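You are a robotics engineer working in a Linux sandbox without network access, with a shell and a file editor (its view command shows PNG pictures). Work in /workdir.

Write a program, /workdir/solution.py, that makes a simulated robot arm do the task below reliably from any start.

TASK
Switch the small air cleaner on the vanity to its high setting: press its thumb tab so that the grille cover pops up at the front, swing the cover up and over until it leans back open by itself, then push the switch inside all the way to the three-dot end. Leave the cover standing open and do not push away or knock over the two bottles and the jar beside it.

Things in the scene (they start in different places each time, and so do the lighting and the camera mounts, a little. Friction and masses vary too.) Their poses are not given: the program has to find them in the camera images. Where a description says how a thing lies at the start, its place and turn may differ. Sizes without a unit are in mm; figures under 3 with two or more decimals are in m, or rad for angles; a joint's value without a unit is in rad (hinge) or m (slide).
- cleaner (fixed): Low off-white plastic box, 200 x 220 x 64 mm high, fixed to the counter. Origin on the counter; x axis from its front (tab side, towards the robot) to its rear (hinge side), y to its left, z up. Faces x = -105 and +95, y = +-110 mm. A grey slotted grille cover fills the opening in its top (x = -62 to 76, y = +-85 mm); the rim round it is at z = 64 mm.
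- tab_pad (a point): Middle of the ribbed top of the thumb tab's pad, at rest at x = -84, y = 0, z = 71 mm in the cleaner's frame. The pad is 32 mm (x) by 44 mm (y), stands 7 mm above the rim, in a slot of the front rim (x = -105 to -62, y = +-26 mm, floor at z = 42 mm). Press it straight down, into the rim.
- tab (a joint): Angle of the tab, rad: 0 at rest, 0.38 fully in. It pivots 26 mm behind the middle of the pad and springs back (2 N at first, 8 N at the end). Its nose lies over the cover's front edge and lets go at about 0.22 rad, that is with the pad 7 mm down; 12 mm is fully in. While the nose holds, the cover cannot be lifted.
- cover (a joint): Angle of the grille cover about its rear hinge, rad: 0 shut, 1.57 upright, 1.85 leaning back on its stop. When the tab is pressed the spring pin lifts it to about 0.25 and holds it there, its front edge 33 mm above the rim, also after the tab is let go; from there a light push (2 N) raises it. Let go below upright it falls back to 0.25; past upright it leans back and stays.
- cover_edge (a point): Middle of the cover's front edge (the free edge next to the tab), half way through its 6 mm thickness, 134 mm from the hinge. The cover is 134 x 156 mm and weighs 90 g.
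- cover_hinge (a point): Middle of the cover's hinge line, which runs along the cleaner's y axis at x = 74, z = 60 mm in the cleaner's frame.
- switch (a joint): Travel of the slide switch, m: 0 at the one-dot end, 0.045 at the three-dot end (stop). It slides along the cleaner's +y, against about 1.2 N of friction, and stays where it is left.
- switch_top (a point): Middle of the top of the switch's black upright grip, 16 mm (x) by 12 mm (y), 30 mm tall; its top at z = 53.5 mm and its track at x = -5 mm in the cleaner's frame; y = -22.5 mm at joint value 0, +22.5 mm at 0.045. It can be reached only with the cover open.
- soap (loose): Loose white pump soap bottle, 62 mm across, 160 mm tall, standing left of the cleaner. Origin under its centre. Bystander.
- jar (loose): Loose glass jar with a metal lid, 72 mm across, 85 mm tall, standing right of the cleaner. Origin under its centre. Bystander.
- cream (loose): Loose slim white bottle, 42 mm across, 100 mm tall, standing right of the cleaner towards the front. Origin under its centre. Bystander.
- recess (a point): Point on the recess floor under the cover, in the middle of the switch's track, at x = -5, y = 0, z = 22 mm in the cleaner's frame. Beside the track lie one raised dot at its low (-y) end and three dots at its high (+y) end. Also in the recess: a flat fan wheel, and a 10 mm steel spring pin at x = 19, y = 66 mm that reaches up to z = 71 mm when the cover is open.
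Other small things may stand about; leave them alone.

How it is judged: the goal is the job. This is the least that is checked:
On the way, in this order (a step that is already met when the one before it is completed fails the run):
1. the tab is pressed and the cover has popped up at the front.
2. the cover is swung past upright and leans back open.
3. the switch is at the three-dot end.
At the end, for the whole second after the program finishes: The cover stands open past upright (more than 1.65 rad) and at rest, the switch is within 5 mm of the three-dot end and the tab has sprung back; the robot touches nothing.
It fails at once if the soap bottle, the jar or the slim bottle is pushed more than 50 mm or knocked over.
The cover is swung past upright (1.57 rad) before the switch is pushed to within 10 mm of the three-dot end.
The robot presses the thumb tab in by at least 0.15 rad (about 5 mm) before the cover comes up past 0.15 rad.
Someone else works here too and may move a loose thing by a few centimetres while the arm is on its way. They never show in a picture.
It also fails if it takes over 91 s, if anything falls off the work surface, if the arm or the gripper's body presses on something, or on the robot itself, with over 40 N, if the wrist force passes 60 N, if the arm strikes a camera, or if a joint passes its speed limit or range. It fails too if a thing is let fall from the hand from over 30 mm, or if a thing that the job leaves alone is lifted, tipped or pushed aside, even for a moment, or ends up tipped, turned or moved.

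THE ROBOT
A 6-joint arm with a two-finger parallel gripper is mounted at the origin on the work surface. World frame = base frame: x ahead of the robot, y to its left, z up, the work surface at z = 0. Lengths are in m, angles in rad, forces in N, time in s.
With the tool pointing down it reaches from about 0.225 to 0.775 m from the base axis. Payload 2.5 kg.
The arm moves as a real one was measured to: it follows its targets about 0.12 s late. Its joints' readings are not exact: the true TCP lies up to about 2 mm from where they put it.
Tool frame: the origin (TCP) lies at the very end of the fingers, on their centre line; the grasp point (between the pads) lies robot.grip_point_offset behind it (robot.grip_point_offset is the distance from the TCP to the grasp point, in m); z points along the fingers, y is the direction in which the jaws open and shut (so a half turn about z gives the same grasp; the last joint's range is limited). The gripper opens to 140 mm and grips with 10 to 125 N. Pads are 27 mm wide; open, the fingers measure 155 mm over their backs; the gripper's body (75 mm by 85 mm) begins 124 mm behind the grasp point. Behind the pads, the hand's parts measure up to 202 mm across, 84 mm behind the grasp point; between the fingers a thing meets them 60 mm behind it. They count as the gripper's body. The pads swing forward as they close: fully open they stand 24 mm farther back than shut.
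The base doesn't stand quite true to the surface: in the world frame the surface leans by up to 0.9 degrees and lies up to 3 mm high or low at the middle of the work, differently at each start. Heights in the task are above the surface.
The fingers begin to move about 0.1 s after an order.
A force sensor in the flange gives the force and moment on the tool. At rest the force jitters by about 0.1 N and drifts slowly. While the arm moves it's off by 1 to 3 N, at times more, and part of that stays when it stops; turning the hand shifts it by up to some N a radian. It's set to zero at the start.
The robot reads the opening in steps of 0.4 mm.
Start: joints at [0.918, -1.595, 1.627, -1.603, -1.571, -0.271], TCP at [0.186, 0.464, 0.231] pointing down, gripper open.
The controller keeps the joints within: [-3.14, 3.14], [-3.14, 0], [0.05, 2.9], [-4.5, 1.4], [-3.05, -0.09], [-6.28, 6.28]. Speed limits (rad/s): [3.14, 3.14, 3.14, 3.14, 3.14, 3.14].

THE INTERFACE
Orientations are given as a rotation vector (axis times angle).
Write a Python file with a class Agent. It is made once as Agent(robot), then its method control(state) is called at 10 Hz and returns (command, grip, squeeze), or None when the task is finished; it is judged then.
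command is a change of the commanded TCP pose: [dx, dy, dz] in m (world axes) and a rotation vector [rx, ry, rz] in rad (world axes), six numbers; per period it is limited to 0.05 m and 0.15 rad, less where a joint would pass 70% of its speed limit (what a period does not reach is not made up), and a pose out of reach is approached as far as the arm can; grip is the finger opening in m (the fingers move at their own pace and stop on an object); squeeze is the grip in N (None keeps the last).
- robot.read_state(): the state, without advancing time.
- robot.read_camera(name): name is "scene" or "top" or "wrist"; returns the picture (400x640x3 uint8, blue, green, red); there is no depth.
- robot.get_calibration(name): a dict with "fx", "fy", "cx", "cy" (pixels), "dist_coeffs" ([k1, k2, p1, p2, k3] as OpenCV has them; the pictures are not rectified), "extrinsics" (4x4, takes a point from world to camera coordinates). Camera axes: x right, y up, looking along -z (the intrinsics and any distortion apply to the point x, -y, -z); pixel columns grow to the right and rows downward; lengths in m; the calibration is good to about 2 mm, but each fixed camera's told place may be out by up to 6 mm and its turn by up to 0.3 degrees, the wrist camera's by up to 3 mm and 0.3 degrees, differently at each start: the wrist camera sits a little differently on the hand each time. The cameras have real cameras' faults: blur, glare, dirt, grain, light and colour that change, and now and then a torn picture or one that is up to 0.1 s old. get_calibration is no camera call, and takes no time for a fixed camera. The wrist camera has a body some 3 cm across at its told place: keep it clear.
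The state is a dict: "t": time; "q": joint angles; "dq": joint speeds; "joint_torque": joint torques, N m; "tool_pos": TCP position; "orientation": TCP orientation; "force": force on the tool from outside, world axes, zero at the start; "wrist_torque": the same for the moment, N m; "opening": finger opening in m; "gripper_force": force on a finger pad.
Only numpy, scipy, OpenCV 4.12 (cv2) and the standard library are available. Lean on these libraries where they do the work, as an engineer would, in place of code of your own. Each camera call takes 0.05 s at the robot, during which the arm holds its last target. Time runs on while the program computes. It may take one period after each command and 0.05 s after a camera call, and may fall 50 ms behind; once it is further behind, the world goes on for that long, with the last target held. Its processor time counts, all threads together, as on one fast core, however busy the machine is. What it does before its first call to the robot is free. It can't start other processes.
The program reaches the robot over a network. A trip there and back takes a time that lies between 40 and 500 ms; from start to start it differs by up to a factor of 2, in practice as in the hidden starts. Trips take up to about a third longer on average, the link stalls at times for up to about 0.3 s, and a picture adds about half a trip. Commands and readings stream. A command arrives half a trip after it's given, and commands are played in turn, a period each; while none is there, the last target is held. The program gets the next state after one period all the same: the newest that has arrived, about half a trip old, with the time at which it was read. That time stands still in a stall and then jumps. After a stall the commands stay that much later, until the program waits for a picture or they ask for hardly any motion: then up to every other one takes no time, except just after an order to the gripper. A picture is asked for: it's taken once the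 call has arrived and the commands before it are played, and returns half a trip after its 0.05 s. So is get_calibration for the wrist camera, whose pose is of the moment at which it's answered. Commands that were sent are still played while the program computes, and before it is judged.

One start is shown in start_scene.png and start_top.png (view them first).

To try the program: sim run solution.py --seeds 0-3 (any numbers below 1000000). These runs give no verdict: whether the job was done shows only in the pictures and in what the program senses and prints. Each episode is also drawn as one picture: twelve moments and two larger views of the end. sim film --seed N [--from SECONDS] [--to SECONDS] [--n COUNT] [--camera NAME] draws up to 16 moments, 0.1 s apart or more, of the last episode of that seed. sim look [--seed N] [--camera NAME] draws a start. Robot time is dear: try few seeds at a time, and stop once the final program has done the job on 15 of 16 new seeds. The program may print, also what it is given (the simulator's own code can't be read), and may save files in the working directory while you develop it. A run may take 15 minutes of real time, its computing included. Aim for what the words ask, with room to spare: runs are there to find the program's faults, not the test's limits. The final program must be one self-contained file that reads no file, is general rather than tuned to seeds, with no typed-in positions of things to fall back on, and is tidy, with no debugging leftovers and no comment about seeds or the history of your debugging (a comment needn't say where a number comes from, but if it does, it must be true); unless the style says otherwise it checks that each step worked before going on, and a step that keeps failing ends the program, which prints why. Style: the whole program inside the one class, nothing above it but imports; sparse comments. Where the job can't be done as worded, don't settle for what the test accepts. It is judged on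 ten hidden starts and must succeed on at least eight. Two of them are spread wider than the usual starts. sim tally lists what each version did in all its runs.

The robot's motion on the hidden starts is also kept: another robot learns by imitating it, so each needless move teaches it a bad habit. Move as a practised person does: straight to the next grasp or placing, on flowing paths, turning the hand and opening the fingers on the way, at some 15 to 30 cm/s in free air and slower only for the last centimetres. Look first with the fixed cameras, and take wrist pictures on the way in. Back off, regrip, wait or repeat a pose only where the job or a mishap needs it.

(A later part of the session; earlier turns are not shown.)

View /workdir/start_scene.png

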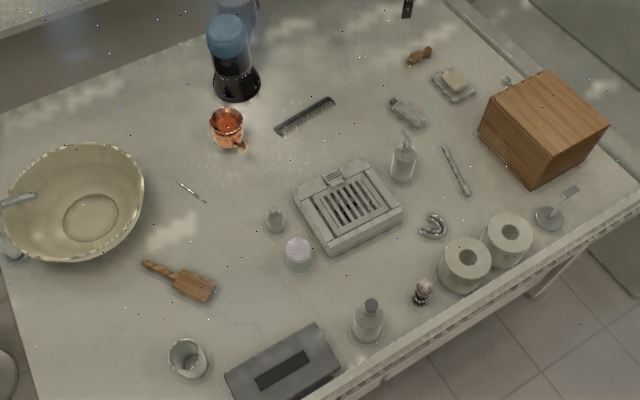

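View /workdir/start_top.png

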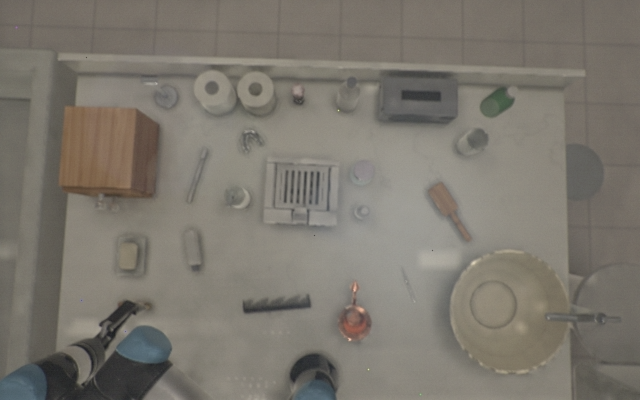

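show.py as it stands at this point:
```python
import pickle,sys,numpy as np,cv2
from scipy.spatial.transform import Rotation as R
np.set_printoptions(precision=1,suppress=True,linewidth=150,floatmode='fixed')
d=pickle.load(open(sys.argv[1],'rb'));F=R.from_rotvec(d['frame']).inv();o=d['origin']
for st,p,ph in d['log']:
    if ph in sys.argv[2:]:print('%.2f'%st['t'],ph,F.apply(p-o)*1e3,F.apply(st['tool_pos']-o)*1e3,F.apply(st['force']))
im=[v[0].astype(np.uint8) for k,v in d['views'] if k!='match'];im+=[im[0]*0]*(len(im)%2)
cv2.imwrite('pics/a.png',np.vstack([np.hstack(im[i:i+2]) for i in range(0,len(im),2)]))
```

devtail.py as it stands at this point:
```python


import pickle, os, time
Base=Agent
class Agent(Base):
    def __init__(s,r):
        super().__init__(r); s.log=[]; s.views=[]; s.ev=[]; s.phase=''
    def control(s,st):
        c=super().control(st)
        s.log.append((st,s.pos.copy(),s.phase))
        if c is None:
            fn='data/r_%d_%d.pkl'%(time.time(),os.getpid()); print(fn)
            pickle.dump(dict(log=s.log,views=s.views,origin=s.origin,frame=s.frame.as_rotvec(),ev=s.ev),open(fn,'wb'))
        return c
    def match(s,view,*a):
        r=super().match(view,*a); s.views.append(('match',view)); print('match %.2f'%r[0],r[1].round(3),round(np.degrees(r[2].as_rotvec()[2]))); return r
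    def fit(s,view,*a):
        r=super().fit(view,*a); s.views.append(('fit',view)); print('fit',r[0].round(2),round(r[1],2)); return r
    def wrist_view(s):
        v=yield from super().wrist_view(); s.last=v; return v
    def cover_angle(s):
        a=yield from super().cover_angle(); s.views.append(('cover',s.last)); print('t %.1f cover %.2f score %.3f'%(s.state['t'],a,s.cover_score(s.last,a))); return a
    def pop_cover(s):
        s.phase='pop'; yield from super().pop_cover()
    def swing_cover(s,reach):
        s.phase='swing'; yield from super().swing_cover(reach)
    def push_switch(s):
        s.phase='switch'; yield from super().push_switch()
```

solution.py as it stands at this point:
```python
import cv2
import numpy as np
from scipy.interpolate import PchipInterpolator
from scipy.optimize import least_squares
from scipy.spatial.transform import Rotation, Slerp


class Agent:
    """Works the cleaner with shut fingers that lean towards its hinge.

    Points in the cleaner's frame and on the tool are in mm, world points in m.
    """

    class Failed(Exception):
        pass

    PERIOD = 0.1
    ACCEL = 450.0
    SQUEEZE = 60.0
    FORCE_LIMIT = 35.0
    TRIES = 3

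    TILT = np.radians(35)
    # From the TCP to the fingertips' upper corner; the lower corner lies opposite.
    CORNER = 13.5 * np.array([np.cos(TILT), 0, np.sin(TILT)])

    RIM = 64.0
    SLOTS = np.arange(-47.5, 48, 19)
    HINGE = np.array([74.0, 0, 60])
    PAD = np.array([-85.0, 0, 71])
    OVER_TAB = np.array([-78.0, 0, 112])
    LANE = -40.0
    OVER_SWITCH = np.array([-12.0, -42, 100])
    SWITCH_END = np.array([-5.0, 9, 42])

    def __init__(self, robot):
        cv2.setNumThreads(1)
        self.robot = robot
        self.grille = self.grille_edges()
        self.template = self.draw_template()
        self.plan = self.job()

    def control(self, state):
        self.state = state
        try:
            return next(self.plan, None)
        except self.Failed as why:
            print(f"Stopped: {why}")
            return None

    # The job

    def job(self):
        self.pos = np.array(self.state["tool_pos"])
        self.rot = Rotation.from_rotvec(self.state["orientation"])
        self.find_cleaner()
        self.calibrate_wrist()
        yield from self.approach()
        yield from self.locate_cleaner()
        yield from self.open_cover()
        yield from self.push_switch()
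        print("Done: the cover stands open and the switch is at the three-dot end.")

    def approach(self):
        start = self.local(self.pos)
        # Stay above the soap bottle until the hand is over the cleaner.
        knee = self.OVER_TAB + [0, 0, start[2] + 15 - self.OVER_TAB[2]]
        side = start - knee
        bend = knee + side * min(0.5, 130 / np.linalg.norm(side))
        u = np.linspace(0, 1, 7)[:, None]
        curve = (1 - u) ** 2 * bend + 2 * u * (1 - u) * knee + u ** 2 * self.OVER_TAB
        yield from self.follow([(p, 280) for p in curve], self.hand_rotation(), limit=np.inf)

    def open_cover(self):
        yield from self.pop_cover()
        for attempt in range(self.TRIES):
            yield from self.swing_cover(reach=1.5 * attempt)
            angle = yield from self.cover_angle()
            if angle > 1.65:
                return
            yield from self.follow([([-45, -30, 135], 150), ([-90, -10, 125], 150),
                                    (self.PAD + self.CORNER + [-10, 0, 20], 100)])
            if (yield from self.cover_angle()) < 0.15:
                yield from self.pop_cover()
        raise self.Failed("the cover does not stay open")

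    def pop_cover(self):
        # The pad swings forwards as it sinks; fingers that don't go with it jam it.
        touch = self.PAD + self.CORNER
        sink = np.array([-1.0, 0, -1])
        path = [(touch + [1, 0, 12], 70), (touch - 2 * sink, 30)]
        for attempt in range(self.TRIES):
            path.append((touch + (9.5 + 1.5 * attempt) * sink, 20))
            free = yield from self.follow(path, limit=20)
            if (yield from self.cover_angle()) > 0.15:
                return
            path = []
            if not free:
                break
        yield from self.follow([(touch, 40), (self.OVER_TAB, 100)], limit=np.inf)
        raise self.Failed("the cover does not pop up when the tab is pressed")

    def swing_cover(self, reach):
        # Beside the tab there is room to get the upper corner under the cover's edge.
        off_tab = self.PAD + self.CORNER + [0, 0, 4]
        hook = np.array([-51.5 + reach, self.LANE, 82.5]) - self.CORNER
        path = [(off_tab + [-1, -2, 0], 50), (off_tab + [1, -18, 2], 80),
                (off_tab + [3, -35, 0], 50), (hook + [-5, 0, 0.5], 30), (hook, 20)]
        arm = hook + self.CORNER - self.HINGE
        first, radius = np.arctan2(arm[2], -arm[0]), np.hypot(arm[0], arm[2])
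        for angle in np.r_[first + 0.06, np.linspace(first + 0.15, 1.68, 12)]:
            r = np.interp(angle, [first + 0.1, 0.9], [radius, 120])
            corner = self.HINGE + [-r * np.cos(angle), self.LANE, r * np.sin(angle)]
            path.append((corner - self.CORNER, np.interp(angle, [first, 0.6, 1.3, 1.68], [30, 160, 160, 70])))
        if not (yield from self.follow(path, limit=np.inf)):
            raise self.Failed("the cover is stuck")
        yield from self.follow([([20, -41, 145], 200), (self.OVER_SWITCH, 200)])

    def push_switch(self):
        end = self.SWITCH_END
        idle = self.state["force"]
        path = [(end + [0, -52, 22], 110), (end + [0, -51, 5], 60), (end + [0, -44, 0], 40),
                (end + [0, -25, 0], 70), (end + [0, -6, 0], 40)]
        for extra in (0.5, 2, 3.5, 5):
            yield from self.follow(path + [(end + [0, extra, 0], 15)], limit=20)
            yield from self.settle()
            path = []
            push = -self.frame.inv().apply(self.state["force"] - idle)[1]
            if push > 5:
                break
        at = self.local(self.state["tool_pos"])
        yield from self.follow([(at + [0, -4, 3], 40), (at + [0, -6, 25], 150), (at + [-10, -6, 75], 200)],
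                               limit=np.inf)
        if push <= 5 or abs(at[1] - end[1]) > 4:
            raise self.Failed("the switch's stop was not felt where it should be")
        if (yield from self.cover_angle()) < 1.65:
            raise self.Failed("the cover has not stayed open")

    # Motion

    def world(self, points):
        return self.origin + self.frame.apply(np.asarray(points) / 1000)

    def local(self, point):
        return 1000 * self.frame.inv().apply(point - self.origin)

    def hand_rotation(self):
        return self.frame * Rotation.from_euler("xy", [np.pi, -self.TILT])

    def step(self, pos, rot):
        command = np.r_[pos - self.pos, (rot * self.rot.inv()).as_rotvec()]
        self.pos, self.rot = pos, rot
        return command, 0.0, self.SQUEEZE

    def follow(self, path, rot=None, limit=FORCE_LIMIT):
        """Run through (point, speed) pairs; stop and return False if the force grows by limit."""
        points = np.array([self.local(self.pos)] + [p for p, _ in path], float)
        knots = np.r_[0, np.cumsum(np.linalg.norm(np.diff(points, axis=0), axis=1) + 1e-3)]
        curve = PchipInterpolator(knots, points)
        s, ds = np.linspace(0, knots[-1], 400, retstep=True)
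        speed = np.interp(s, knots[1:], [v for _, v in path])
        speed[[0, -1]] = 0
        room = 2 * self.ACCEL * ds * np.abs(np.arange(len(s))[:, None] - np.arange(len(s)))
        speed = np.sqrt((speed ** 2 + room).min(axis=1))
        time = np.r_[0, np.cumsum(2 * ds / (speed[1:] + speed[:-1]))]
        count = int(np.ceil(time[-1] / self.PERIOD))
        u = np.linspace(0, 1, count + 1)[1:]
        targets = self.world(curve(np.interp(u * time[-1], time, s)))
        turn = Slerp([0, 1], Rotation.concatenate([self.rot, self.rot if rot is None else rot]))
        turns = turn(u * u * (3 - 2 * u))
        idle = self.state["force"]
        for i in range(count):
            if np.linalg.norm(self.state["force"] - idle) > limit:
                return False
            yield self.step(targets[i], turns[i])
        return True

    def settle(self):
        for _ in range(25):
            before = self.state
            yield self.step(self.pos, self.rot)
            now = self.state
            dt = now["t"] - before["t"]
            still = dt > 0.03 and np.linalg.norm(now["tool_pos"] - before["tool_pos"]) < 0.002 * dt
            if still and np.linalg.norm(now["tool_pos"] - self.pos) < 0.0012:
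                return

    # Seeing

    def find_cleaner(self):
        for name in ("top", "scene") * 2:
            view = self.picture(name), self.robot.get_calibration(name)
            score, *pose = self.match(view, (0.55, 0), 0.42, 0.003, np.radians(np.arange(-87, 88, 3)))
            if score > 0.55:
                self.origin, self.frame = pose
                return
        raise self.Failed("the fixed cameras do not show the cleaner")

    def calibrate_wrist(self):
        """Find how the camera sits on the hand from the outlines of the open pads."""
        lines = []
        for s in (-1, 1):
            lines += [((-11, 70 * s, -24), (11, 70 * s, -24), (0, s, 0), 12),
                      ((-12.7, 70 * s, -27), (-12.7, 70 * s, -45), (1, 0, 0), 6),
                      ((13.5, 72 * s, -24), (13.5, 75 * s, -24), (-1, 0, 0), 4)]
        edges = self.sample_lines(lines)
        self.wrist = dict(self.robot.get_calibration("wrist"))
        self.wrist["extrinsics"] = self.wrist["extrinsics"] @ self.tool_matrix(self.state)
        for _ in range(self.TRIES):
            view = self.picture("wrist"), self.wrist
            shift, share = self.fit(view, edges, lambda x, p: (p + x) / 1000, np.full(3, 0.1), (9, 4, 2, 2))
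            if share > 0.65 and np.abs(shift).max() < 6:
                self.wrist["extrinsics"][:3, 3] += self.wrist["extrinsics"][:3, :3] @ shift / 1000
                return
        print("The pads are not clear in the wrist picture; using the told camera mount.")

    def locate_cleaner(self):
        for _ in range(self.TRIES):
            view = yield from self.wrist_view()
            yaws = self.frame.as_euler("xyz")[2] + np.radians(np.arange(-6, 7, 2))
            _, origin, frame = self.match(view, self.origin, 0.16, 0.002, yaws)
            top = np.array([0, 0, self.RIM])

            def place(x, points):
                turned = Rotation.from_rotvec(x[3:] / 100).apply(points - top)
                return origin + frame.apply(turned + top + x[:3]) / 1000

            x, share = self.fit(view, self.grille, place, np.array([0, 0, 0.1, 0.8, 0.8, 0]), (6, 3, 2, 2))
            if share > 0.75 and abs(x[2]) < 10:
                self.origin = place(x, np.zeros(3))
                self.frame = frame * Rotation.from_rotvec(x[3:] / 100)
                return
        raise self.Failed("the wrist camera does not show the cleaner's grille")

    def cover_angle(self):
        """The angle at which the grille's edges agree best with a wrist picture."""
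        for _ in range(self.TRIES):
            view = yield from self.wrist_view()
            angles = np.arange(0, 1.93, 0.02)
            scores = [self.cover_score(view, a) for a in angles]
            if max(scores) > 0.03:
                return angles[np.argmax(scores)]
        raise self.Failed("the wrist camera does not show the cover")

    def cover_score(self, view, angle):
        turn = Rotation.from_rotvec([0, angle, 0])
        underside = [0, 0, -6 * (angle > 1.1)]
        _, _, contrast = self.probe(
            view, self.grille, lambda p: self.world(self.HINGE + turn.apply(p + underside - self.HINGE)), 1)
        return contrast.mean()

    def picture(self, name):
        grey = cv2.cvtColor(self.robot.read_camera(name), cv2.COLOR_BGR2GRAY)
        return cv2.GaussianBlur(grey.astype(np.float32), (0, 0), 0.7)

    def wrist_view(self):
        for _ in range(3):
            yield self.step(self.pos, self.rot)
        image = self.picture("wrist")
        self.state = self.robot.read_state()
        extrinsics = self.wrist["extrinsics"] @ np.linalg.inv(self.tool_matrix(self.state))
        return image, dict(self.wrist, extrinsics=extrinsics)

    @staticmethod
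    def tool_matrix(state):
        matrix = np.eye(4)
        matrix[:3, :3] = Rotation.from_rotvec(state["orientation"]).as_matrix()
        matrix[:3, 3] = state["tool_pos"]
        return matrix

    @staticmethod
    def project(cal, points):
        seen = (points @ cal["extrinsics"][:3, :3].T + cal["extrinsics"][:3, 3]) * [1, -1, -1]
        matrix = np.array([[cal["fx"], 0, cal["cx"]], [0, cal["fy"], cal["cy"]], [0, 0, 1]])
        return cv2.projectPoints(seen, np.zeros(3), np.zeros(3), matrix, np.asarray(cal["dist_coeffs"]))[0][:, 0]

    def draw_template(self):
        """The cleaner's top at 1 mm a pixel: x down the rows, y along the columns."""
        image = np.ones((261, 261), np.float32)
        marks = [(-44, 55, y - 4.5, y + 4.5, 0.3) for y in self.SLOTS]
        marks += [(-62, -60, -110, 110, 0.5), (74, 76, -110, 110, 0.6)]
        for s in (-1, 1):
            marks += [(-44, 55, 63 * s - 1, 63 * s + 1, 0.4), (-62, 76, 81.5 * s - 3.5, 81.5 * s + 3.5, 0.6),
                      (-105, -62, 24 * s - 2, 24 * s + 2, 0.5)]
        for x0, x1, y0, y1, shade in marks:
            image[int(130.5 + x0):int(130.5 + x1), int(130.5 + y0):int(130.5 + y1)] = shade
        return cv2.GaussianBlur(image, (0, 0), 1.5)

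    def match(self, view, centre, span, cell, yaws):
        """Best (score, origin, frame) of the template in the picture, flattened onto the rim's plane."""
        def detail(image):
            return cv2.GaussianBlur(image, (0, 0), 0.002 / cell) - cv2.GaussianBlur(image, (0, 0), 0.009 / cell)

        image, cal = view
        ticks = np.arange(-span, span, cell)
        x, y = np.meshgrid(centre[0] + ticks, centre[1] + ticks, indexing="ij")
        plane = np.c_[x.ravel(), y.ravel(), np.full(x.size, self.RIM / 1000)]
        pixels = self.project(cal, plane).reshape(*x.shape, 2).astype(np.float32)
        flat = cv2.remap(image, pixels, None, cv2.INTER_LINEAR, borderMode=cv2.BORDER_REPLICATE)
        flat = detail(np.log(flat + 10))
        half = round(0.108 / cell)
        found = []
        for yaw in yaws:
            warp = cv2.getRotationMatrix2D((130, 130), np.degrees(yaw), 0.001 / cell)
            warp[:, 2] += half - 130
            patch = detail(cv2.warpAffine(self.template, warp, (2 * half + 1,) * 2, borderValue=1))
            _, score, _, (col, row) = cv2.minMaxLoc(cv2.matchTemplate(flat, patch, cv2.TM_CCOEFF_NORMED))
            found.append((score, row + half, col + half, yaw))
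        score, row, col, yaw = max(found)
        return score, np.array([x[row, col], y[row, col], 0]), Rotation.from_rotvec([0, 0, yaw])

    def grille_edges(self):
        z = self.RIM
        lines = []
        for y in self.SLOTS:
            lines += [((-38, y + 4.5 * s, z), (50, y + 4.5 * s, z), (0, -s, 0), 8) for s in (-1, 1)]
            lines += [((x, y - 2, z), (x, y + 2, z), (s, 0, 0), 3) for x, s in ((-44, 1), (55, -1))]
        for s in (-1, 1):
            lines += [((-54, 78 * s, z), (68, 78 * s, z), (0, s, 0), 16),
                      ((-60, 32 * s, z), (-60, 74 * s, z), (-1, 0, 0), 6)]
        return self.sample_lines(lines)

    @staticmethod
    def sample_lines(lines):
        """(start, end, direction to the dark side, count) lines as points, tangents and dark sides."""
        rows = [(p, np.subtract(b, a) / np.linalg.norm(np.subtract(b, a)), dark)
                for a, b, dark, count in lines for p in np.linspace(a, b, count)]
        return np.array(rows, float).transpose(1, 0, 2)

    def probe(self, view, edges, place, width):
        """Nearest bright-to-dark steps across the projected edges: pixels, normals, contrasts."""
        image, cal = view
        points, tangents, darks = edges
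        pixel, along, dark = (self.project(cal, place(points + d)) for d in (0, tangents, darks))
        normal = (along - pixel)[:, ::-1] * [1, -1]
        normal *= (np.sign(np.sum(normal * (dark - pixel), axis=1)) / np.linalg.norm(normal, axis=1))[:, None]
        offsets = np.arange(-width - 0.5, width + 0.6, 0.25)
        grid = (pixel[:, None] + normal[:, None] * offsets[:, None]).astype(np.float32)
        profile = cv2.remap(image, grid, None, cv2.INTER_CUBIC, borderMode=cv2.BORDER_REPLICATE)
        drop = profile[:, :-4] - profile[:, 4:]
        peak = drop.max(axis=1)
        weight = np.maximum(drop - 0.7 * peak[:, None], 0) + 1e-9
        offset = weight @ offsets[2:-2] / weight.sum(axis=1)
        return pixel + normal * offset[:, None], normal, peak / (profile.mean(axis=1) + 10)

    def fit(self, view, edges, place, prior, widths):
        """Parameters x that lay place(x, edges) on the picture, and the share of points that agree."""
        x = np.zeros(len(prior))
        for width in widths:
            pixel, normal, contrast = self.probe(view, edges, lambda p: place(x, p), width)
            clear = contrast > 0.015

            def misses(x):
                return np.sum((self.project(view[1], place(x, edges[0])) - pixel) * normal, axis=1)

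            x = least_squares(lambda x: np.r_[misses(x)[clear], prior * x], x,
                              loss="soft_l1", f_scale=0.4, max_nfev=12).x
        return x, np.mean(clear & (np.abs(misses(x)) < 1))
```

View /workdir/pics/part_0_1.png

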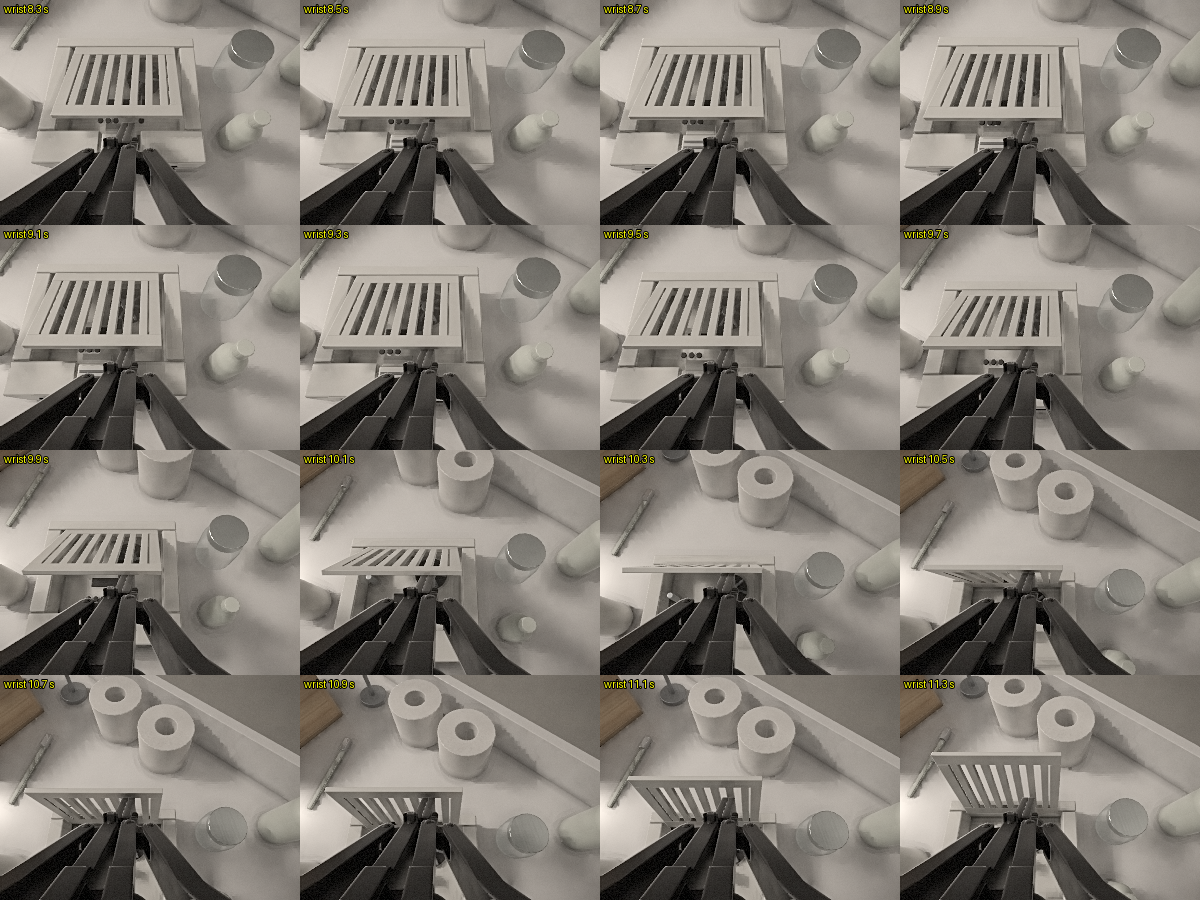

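```bash
cd /workdir; python3 - <<'E'
s=open('solution.py').read()
s=s.replace('''        path = [(touch + [1, 0, 12], 70), (touch - 2 * sink, 30)]
''','''        path = [(touch + [4, 0, 13], 70), (touch - 3 * sink, 35), (touch, 25), (touch + 3 * sink, 25)]
''')
s=s.replace('''        if not (yield from self.follow(path, limit=np.inf)):
            raise self.Failed("the cover is stuck")''','''        if not (yield from self.follow(path)):
            raise self.Failed("the cover is stuck")''')
s=s.replace('''            if np.linalg.norm(self.state["force"] - idle) > limit:
                return False
''','''            if np.linalg.norm(self.state["force"] - idle) > limit:
                back = self.state["tool_pos"]
                for pos in np.linspace(self.pos, back, 2 + int(np.linalg.norm(back - self.pos) / 0.02))[1:]:
                    yield self.step(pos, self.rot)
                return False
''')
s=s.replace('''        _, _, contrast = self.probe(
            view, self.grille, lambda p: self.world(self.HINGE + turn.apply(p + underside - self.HINGE)), 1)
        return contrast.mean()
''','''
        def place(points):
            return self.world(self.HINGE + turn.apply(points + underside - self.HINGE))

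        # What shows through the slots may be darker or brighter than the slats.
        darker, brighter = (self.probe(view, self.grille * np.reshape([1, 1, s], (3, 1, 1)), place, 1)[2]
                            for s in (1, -1))
        return np.minimum(np.maximum(darker, brighter), 0.1).mean()
''')
open('solution.py','w').write(s)
s=open('devtail.py').read()
s=s.replace("s.last=v; return v","s.last=v; s.views.append(('w',v)); return v").replace(" s.views.append(('cover',s.last));","").replace("s.views.append(('fit',view));","s.views.append(('fit',view)) if len(a[2])==3 else 0;")
open('devtail.py','w').write(s)
E
cat solution.py devtail.py > dev.py; sim run dev.py --seeds 2; python3 show.py $(ls -t data/r_*|head -1) pop switch
cat > sc.py <<'E'
import pickle,sys,glob,numpy as np
from solution import *
a=Agent(None)
for f in sys.argv[1:]:
    d=pickle.load(open(f,'rb'));a.origin=d['origin'];a.frame=Rotation.from_rotvec(d['frame']);o=''
    for k,v in d['views']:
        if k in('w','cover'):
            A=np.arange(0,1.93,.02);s=np.array([a.cover_score(v,x) for x in A]);i=s.argmax();r=np.where(abs(A-A[i])>.15,s,0)
            o+='| %.2f %.3f  2nd %.2f %.3f med %.3f'%(A[i],s[i],A[r.argmax()],r.max(),np.median(s))
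    print(o)
E
python3 sc.py data/r_*
```

View /workdir/pics/a.png

```text
seed 2: ran (22.92 s, 0.44 s of it while the program computed)
  peaks (forces smoothed over 0.04 s; joint_speed as a share of its limit): {'wrist_N': 12.23, 'joint_speed': 0.32}
  printed:
    match 0.85 [ 0.628 -0.009  0.   ] -18
    fit [-2.85  0.69 -0.47] 0.93
    match 0.82 [ 0.622 -0.009  0.   ] -16
    fit [-0.49 -0.37 -0.9   0.94 -0.36 -0.81] 0.97
    t 8.4 cover 0.24 score 0.091
    t 13.8 cover 1.84 score 0.051
    t 21.2 cover 1.84 score 0.054
    Done: the cover stands open and the switch is at the three-dot end.
    data/r_1799216334_4603.pkl
seed 2 drawn, picture: /workdir/pics/film_7_2.png
1 run
5.15 pop [-71.2   3.9 111.1] [-73.2   6.0 139.3] [-1.8 -2.1 -1.5]
5.97 pop [-70.5   2.1 105.5] [-71.5   4.6 113.1] [-1.7 -1.4  0.4]
6.08 pop [-70.0   0.6  99.0] [-71.5   4.6 113.1] [-1.7 -1.6  0.1]
6.22 pop [-69.9   0.0  92.4] [-71.6   4.6 113.1] [-1.6 -1.4  0.4]
6.32 pop [-70.2   0.0  86.3] [-71.6   4.6 113.1] [-1.7 -1.5  0.3]
6.41 pop [-70.8   0.0  82.3] [-71.5   4.6 113.1] [-1.7 -1.5  0.2]
6.49 pop [-72.5  -0.0  79.9] [-71.4   4.5 112.7] [-1.9 -1.5  0.6]
6.58 pop [-74.5   0.0  78.2] [-71.3   4.1 111.7] [-1.6 -1.4  0.1]
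6.70 pop [-76.2   0.0  76.5] [-70.6   2.7 107.3] [-1.1 -1.1 -0.2]
6.80 pop [-77.8  -0.0  74.9] [-70.2   1.3 101.4] [-0.6 -0.9 -0.1]
6.91 pop [-79.4   0.0  73.3] [-70.0   0.3  94.4] [-2.1 -1.3  0.2]
7.01 pop [-80.9   0.0  71.7] [-70.2   0.1  88.4] [-1.2 -1.5  0.3]
7.11 pop [-82.4   0.0  70.3] [-70.8   0.0  83.8] [-1.4 -1.3  0.2]
7.21 pop [-83.4   0.0  69.2] [-72.1   0.0  80.9] [-1.9 -1.1  0.4]
7.31 pop [-83.4   0.0  69.2] [-73.7  -0.0  79.0] [-0.6 -1.4  2.3]
7.40 pop [-83.4   0.0  69.2] [-75.1   0.0  77.7] [-1.2 -0.9  3.1]
7.53 pop [-83.4   0.0  69.2] [-77.2   0.0  75.7] [-0.4 -1.2  3.9]
12.99 switch [-11.3 -42.2  98.0] [  9.6 -41.3 133.6] [-1.6 -1.3  0.5]
13.97 switch [ -9.5 -42.5  92.0] [-12.0 -42.0 100.0] [-1.6 -1.5  0.3]
14.06 switch [ -7.1 -42.9  82.3] [-12.0 -42.0 100.0] [-1.5 -1.7  0.1]
14.19 switch [ -5.4 -43.0  71.9] [-12.0 -42.0 100.0] [-1.7 -1.3  0.2]
14.29 switch [ -5.0 -43.0  61.5] [-12.0 -42.0 100.0] [-1.6 -1.6 -0.1]
14.38 switch [ -5.0 -42.6  52.3] [-12.0 -42.0 100.0] [-1.5 -1.6  0.3]
14.48 switch [ -5.0 -41.9  46.7] [-11.5 -42.1  98.6] [-1.7 -1.5  0.8]
14.58 switch [ -5.0 -38.1  43.0] [-10.1 -42.4  94.4] [-2.4 -0.4  0.8]
14.68 switch [ -5.0 -34.1  42.0] [ -8.0 -42.7  86.6] [-1.5 -1.4  0.3]
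14.78 switch [ -5.0 -30.0  42.0] [ -6.2 -42.9  76.8] [-2.2 -1.5  0.4]
14.88 switch [ -5.0 -25.0  42.0] [ -5.3 -42.9  66.5] [-1.6 -1.1 -0.3]
14.98 switch [ -5.0 -18.9  42.0] [ -5.0 -42.7  56.9] [-2.5 -1.6 -0.1]
15.08 switch [ -5.0 -12.5  42.0] [ -5.0 -42.2  49.8] [-2.3 -1.4 -0.2]
15.18 switch [-5.0 -6.7 42.0] [ -5.0 -40.4  45.8] [-2.3 -1.5 -0.2]
15.27 switch [-5.0 -1.8 42.0] [ -5.0 -37.2  43.2] [-1.7 -1.6 -0.5]
15.30 switch [-5.0  2.4 42.0] [ -5.1 -36.1  42.8] [-1.6 -0.7 -0.2]
15.40 switch [-5.0  5.8 42.0] [ -5.0 -33.9  42.2] [-1.9 -2.9  1.7]
15.57 switch [-5.0  8.1 42.0] [ -4.9 -27.0  42.1] [-3.3 -2.9  1.2]
15.63 switch [-5.0  9.5 42.0] [ -5.0 -23.8  42.1] [-2.9 -3.0  0.9]
15.73 switch [-5.0  9.5 42.0] [ -4.9 -17.8  42.1] [-2.4 -2.9  1.4]
15.88 switch [-5.0  9.5 42.0] [-4.9 -9.3 42.1] [-2.6 -2.4  1.2]
15.98 switch [-5.0  9.5 42.0] [-4.9 -3.7 42.1] [-2.0 -2.9  1.1]
16.08 switch [-5.0  9.5 42.0] [-4.9  0.8 42.1] [-2.5 -2.5  0.9]
16.18 switch [-5.0  9.5 42.0] [-4.9  4.4 42.1] [-1.9 -2.6  0.8]
16.27 switch [-5.0  9.5 42.0] [-4.9  6.9 42.1] [-1.6 -3.2  0.4]
16.38 switch [-5.0  9.5 42.0] [-4.9  8.6 42.1] [-1.8 -3.0  0.4]
16.41 switch [-5.0  9.5 42.0] [-4.9  8.7 42.1] [-2.3 -5.0  1.0]
16.49 switch [-5.0 10.2 42.0] [-4.9  8.8 42.1] [-2.7 -5.8  1.2]
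16.68 switch [-5.0 11.0 42.0] [-4.9  8.8 42.1] [-3.0 -6.1  1.6]
16.75 switch [-5.0 11.0 42.0] [-4.9  8.9 42.1] [-2.9 -5.9  1.5]
16.79 switch [-5.0 11.0 42.0] [-4.9  8.8 42.1] [-2.7 -6.0  1.4]
16.98 switch [-5.0 11.0 42.0] [-4.9  8.8 42.1] [-3.0 -5.9  1.3]
17.06 switch [-5.0 11.0 42.0] [-4.9  8.8 42.1] [-2.8 -6.1  1.4]
17.08 switch [-5.0 11.0 42.0] [-4.9  8.8 42.1] [-3.1 -5.8  1.5]
17.18 switch [-5.0 11.0 42.0] [-4.9  9.0 42.1] [-3.6 -7.7  1.6]
17.38 switch [-5.0 11.0 42.0] [-4.8  9.4 42.1] [ -5.3 -12.1   2.9]
17.48 switch [-5.0 11.0 42.0] [-4.9  9.4 42.1] [ -5.3 -12.3   2.9]
17.57 switch [-5.0 11.0 42.0] [-4.8  9.4 42.1] [ -5.3 -12.4   2.9]
17.68 switch [-5.0 11.0 42.0] [-4.8  9.4 42.1] [ -5.3 -12.5   3.0]
17.71 switch [-5.0 11.0 42.0] [-4.8  9.4 42.1] [ -5.1 -12.8   3.0]
17.77 switch [-5.0 11.0 42.0] [-4.8  9.4 42.1] [ -5.2 -12.6   3.1]
17.98 switch [-5.0 11.0 42.0] [-4.8  9.4 42.1] [ -5.4 -12.5   3.0]
18.08 switch [-5.0 11.0 42.0] [-4.9  9.4 42.1] [ -5.1 -12.4   3.0]
18.18 switch [-5.0 11.0 42.0] [-4.9  9.4 42.1] [ -5.4 -12.5   3.0]
18.28 switch [-5.0 11.0 42.0] [-4.8  9.4 42.1] [ -5.4 -12.4   3.1]
18.38 switch [-5.0 11.0 42.0] [-4.8  9.4 42.1] [ -5.3 -12.4   3.0]
18.48 switch [-5.0 11.0 42.0] [-4.8  9.4 42.1] [ -5.5 -12.4   2.8]
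18.57 switch [-5.0 11.0 42.0] [-4.8  9.4 42.1] [ -5.4 -12.5   3.1]
18.68 switch [-5.0 11.0 42.0] [-4.8  9.4 42.1] [ -5.3 -12.6   3.1]
18.68 switch [-5.0 11.0 42.0] [-4.8  9.4 42.2] [ -5.2 -12.5   2.9]
18.77 switch [-5.0 11.0 42.0] [-4.8  9.4 42.1] [ -5.1 -12.5   3.1]
18.93 switch [-5.0 11.0 42.0] [-4.8  9.4 42.1] [ -5.3 -12.6   3.2]
18.97 switch [-5.0 11.0 42.0] [-4.8  9.4 42.1] [ -5.3 -12.2   3.1]
19.15 switch [-5.0 11.0 42.0] [-4.8  9.4 42.1] [ -5.4 -12.5   3.2]
19.27 switch [-4.9  8.7 42.9] [-4.8  9.4 42.1] [ -5.4 -12.5   3.1]
19.38 switch [-4.8  5.5 44.9] [-4.8  9.4 42.1] [ -5.3 -12.4   3.0]
19.48 switch [-4.8  4.6 48.4] [-4.8  9.4 42.1] [ -5.3 -12.4   3.1]
19.54 switch [-4.8  3.8 56.2] [-4.8  9.4 42.1] [ -5.4 -12.1   3.1]
19.64 switch [-4.9  3.4 68.8] [-4.8  9.4 42.1] [ -5.4 -12.3   2.9]
19.72 switch [-6.2  3.4 83.9] [-4.8  9.4 42.1] [ -5.1 -12.5   3.1]
19.82 switch [-9.2  3.4 98.5] [-4.8  9.3 42.1] [ -4.7 -11.5   2.2]
19.98 switch [-12.1   3.4 108.9] [-4.9  7.7 43.4] [-1.6 -1.1 -0.9]
20.07 switch [-14.1   3.4 115.1] [-4.9  5.8 45.5] [-1.7 -1.7 -0.7]
20.15 switch [-14.8   3.4 117.1] [-4.9  4.9 48.5] [-1.4 -1.4 -1.3]
20.25 switch [-14.8   3.4 117.1] [-4.9  4.0 55.9] [-1.1 -1.1 -1.3]
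20.38 switch [-14.8   3.4 117.1] [-5.2  3.5 70.9] [-0.9 -1.0 -1.4]
20.48 switch [-14.8   3.4 117.1] [-6.9  3.4 86.6] [-1.6 -0.4 -0.2]
20.58 switch [-14.8   3.4 117.1] [-9.6  3.5 99.8] [-1.5 -1.1 -1.0]
| 0.24 0.097  2nd 0.80 0.092 med 0.016
| 0.02 0.092  2nd 0.92 0.070 med 0.023| 0.24 0.091  2nd 0.80 0.053 med 0.011| 1.84 0.051  2nd 1.64 0.027 med 0.020| 1.84 0.054  2nd 0.00 0.030 med 0.020
```

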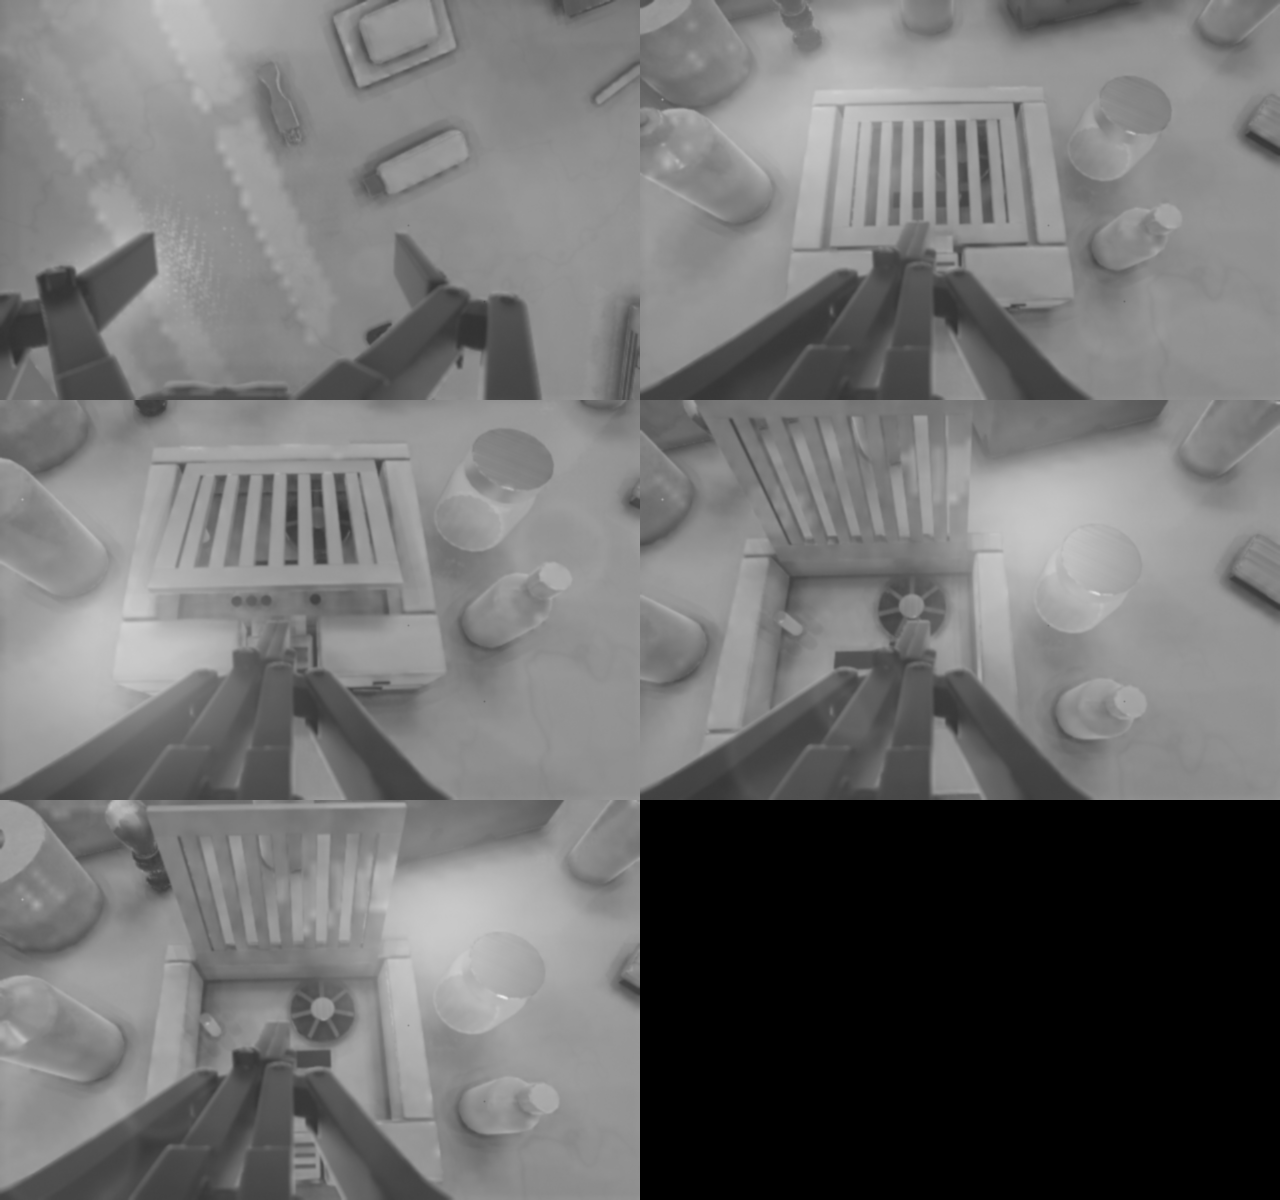

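```bash
cd /workdir; python3 - <<'E'
s=open('solution.py').read()
def between(a,b,new):
    global s
    i=s.index(a);j=s.index(b,i);s=s[:i]+new+s[j:]
between('    def open_cover(self):','    def pop_cover','''    def open_cover(self):
        cover = "shut"
        for attempt in range(self.TRIES):
            if cover == "shut":
                yield from self.pop_cover()
            yield from self.swing_cover(reach=1.5 * attempt)
            if (yield from self.see_cover()) == "open":
                return
            yield from self.follow([([-45, -30, 130], 120), ([-80, -10, 125], 100), (self.OVER_TAB, 80)])
            cover = yield from self.see_cover()
            if cover == "open":
                yield from self.follow([(self.OVER_SWITCH, 150)])
                return
        raise self.Failed("the cover does not stay open")

''')
s=s.replace('if (yield from self.cover_angle()) > 0.15:','if (yield from self.see_cover()) == "popped":')
between('    def push_switch(self):','    # Motion','''    def push_switch(self):
        end = self.SWITCH_END
        for attempt in range(self.TRIES):
            if attempt:
                yield from self.follow([(self.OVER_SWITCH, 150)])
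            idle = self.state["force"]
            path = [(end + [0, -52, 22], 110), (end + [0, -51, 5], 60), (end + [0, -44, 0], 40),
                    (end + [0, -25, 0], 70), (end + [0, -6, 0], 40)]
            for extra in (2, 4, 6):
                yield from self.follow(path + [(end + [0, extra, 0], 20)], limit=20)
                stopped = yield from self.feel_stop(idle)
                path = []
                if stopped:
                    break
            at = self.local(self.state["tool_pos"])
            yield from self.follow([(at + [0, -3, 2], 40), (at + [0, -6, 25], 150), (at + [-10, -6, 75], 200)],
                                   limit=np.inf)
            if stopped and -2.5 < at[1] - end[1] < 5:
                return
        raise self.Failed("the switch's stop is not felt at the three-dot end")

    def feel_stop(self, idle):
        """Let the arm catch up; True once the fingers press on the switch harder than its friction."""
        for _ in range(20):
            before = self.state
            yield self.step(self.pos, self.rot)
            dt = self.state["t"] - before["t"]
            moved = np.linalg.norm(self.state["tool_pos"] - before["tool_pos"])
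            push = -self.frame.inv().apply(self.state["force"] - idle)[1]
            if push > 5 and moved < 0.015 * dt:
                return True
            if dt > 0.05 and moved < 0.001 * dt and np.linalg.norm(self.state["tool_pos"] - self.pos) < 0.0012:
                break
        return False

''')
s=s.replace('''        yield from self.push_switch()
''','''        yield from self.push_switch()
        if (yield from self.see_cover()) != "open":
            raise self.Failed("the cover has not stayed open")
''')
between('    def settle(self):','    # Seeing','')
between('    def cover_angle(self):','    def picture','''    def see_cover(self):
        """Which of its resting places the cover is in; None if the pictures show it in none."""
        for _ in range(2):
            view = yield from self.wrist_view()
            scores = {name: max(self.cover_score(view, angle + d) for d in (-0.04, -0.02, 0, 0.02, 0.04))
                      for name, angle in self.COVER_RESTS.items()}
            best = max(scores, key=scores.get)
            if scores[best] > (0.015 if best == "open" else 0.04):
                return best
        return None

    def cover_score(self, view, angle):
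        turn = Rotation.from_rotvec([0, angle, 0])
        face = np.array([0, 0, -6 * (angle > np.pi / 2)]) - self.HINGE
        *_, drop = self.scan(view, self.slats, lambda p: self.world(self.HINGE + turn.apply(p + face)), 1)
        # What shows through the slots may be darker or brighter than the slats.
        along = np.clip(drop, -0.1, 0.1).reshape(-1, 8, drop.shape[1]).mean(axis=1)
        return np.median(np.abs(along).max(axis=1))

''')
between('    def grille_edges(self):','    @staticmethod\n    def sample_lines','''    def slat_lines(self):
        sides = [(y + 4.5 * s, -s) for y in self.SLOTS for s in (-1, 1)] + [(-78, -1), (78, 1)]
        return [((-38, y, self.RIM), (50, y, self.RIM), (0, dark, 0), 16) for y, dark in sides]

    def cross_lines(self):
        z = self.RIM
        ends = [((x, y - 2, z), (x, y + 2, z), (dark, 0, 0), 4)
                for y in self.SLOTS for x, dark in ((-44, 1), (55, -1))]
        return ends + [((-60, 32 * s, z), (-60, 74 * s, z), (-1, 0, 0), 8) for s in (-1, 1)]

''')
s=s.replace('''        self.grille = self.grille_edges()
''','''        self.slats = self.sample_lines(self.slat_lines())
        self.grille = self.sample_lines(self.slat_lines() + self.cross_lines())
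''')
s=s.replace('''    PAD = ''','''    COVER_RESTS = {"shut": 0.0, "popped": 0.25, "open": 1.85}
    PAD = ''',1)
s=s.replace('''    def probe(self, view, edges, place, width):
        """Nearest bright-to-dark steps across the projected edges: pixels, normals, contrasts."""''','''    def scan(self, view, edges, place, width):
        """Relative drops in brightness across the projected edges, up to width pixels to each side."""''')
between('        drop = profile[:, :-4]','    def fit','''        drop = (profile[:, :-4] - profile[:, 4:]) / (profile.mean(axis=1, keepdims=True) + 10)
        return pixel, normal, offsets[2:-2], drop

''')
between('            pixel, normal, contrast = self.probe','            def misses','''            pixel, normal, offsets, drop = self.scan(view, edges, lambda p: place(x, p), width)
            peak = drop.max(axis=1)
            weight = np.maximum(drop - 0.7 * peak[:, None], 0) + 1e-9
            pixel = pixel + normal * (weight @ offsets / weight.sum(axis=1))[:, None]
            clear = peak > 0.015

''')
open('solution.py','w').write(s)
s=open('devtail.py').read()
between('    def cover_angle','    def pop_cover','''    def see_cover(s):
        a=yield from super().see_cover(); print('t %.1f'%s.state['t'],a,[round(float(max(s.cover_score(s.last,x+d) for d in(-.02,0,.02))),3) for x in(0,.25,1.85)]); return a
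    def feel_stop(s,idle):
        r=yield from super().feel_stop(idle); print('stop',r,s.local(s.state['tool_pos']).round(1),s.frame.inv().apply(s.state['force']-idle).round(1)); return r
''')
open('devtail.py','w').write(s)
E
cat > sc.py <<'E'
import pickle,sys,glob,numpy as np
from solution import *
a=Agent(None)
for f in sys.argv[1:]:
    d=pickle.load(open(f,'rb'));a.origin=d['origin'];a.frame=Rotation.from_rotvec(d['frame']);o=''
    for k,v in d['views']:
        if k in('w','cover'):
            o+='| '+' '.join('%3d'%(1e3*max(a.cover_score(v,x+e) for e in(-.04,-.02,0,.02,.04))) for x in(0,.25,1.85))+' '
    print(o)
E
python3 sc.py data/r_*;cat solution.py devtail.py > dev.py; sim run dev.py --seeds 3-6
```

```text
|  52 100   2 
| 100  69   2 |  45 100   2 |  12  13  65 |  10   9  61 
seed 3: ran (20.71 s, 0.28 s of it while the program computed)
  peaks (forces smoothed over 0.04 s; joint_speed as a share of its limit): {'wrist_N': 11.83, 'joint_speed': 0.33}
  printed:
    match 0.79 [ 0.583 -0.006  0.   ] -3
    fit [-0.6   0.15 -3.23] 0.86
    match 0.79 [ 0.583 -0.002  0.   ] -3
    fit [ 1.29 -0.37 -2.76  0.31 -1.63 -0.65] 0.99
    t 9.0 popped [0.041, 0.1, 0.002]
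    t 14.4 open [0.015, 0.016, 0.081]
    stop True [-4.8  9.1 42.3] [  1.4 -10.9  -0.5]
    t 19.2 open [0.015, 0.018, 0.086]
    Done: the cover stands open and the switch is at the three-dot end.
    data/r_1799216446_5444.pkl
seed 4: ran (19.9 s, 0.28 s of it while the program computed)
  peaks (forces smoothed over 0.04 s; joint_speed as a share of its limit): {'wrist_N': 11.63, 'joint_speed': 0.33}
  printed:
    match 0.84 [ 0.571 -0.066  0.   ] -15
    fit [-0.1   0.08  0.37] 0.77
    match 0.76 [ 0.577 -0.064  0.   ] -15
    fit [-3.65 -0.53  2.37 -0.88  0.84  1.21] 0.98
    t 8.6 popped [0.04, 0.1, 0.001]
    t 14.0 open [0.02, 0.016, 0.081]
    stop True [-4.8  9.  42.2] [ 0.6 -8.6 -0.1]
    t 18.4 open [0.02, 0.015, 0.079]
    Done: the cover stands open and the switch is at the three-dot end.
    data/r_1799216451_5445.pkl
seed 5: ran (18.06 s, 0.29 s of it while the program computed)
  peaks (forces smoothed over 0.04 s; joint_speed as a share of its limit): {'wrist_N': 11.59, 'joint_speed': 0.32}
  printed:
    match 0.85 [ 0.523 -0.015  0.   ] -9
    fit [1.5  0.68 1.42] 1.0
    match 0.78 [ 0.525 -0.015  0.   ] -7
    fit [ 0.4  -0.53 -0.13  0.93  0.87 -1.41] 0.94
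    t 7.4 popped [0.045, 0.1, 0.001]
    t 12.5 open [0.019, 0.022, 0.098]
    stop True [-4.9  9.2 42.1] [ 0.7 -9.8 -0.5]
    t 16.6 open [0.023, 0.02, 0.096]
    Done: the cover stands open and the switch is at the three-dot end.
    data/r_1799216447_5446.pkl
seed 6: ran (22.39 s, 0.3 s of it while the program computed)
  peaks (forces smoothed over 0.04 s; joint_speed as a share of its limit): {'wrist_N': 13.23, 'joint_speed': 0.34}
  printed:
    match 0.87 [ 0.538 -0.027  0.   ] 18
    fit [-1.19  0.58 -2.3 ] 0.98
    match 0.72 [ 0.542 -0.023  0.   ] 18
    fit [-1.77 -0.15  3.06  0.72  5.76  0.18] 0.95
    t 8.4 shut [0.1, 0.066, 0.002]
    t 9.6 shut [0.1, 0.068, 0.003]
    t 10.8 popped [0.033, 0.099, 0.002]
    t 16.2 open [0.02, 0.014, 0.064]
    stop True [-5.   9.8 42.3] [ 6.5 -9.1 -5.5]
    t 20.9 open [0.017, 0.016, 0.067]
    Done: the cover stands open and the switch is at the three-dot end.
    data/r_1799216456_5448.pkl
seed 3 drawn, picture: /workdir/pics/film_11_3.png
seed 4 drawn, picture: /workdir/pics/film_11_4.png
seed 5 drawn, picture: /workdir/pics/film_11_5.png
seed 6 drawn, picture: /workdir/pics/film_11_6.png
4 run
```

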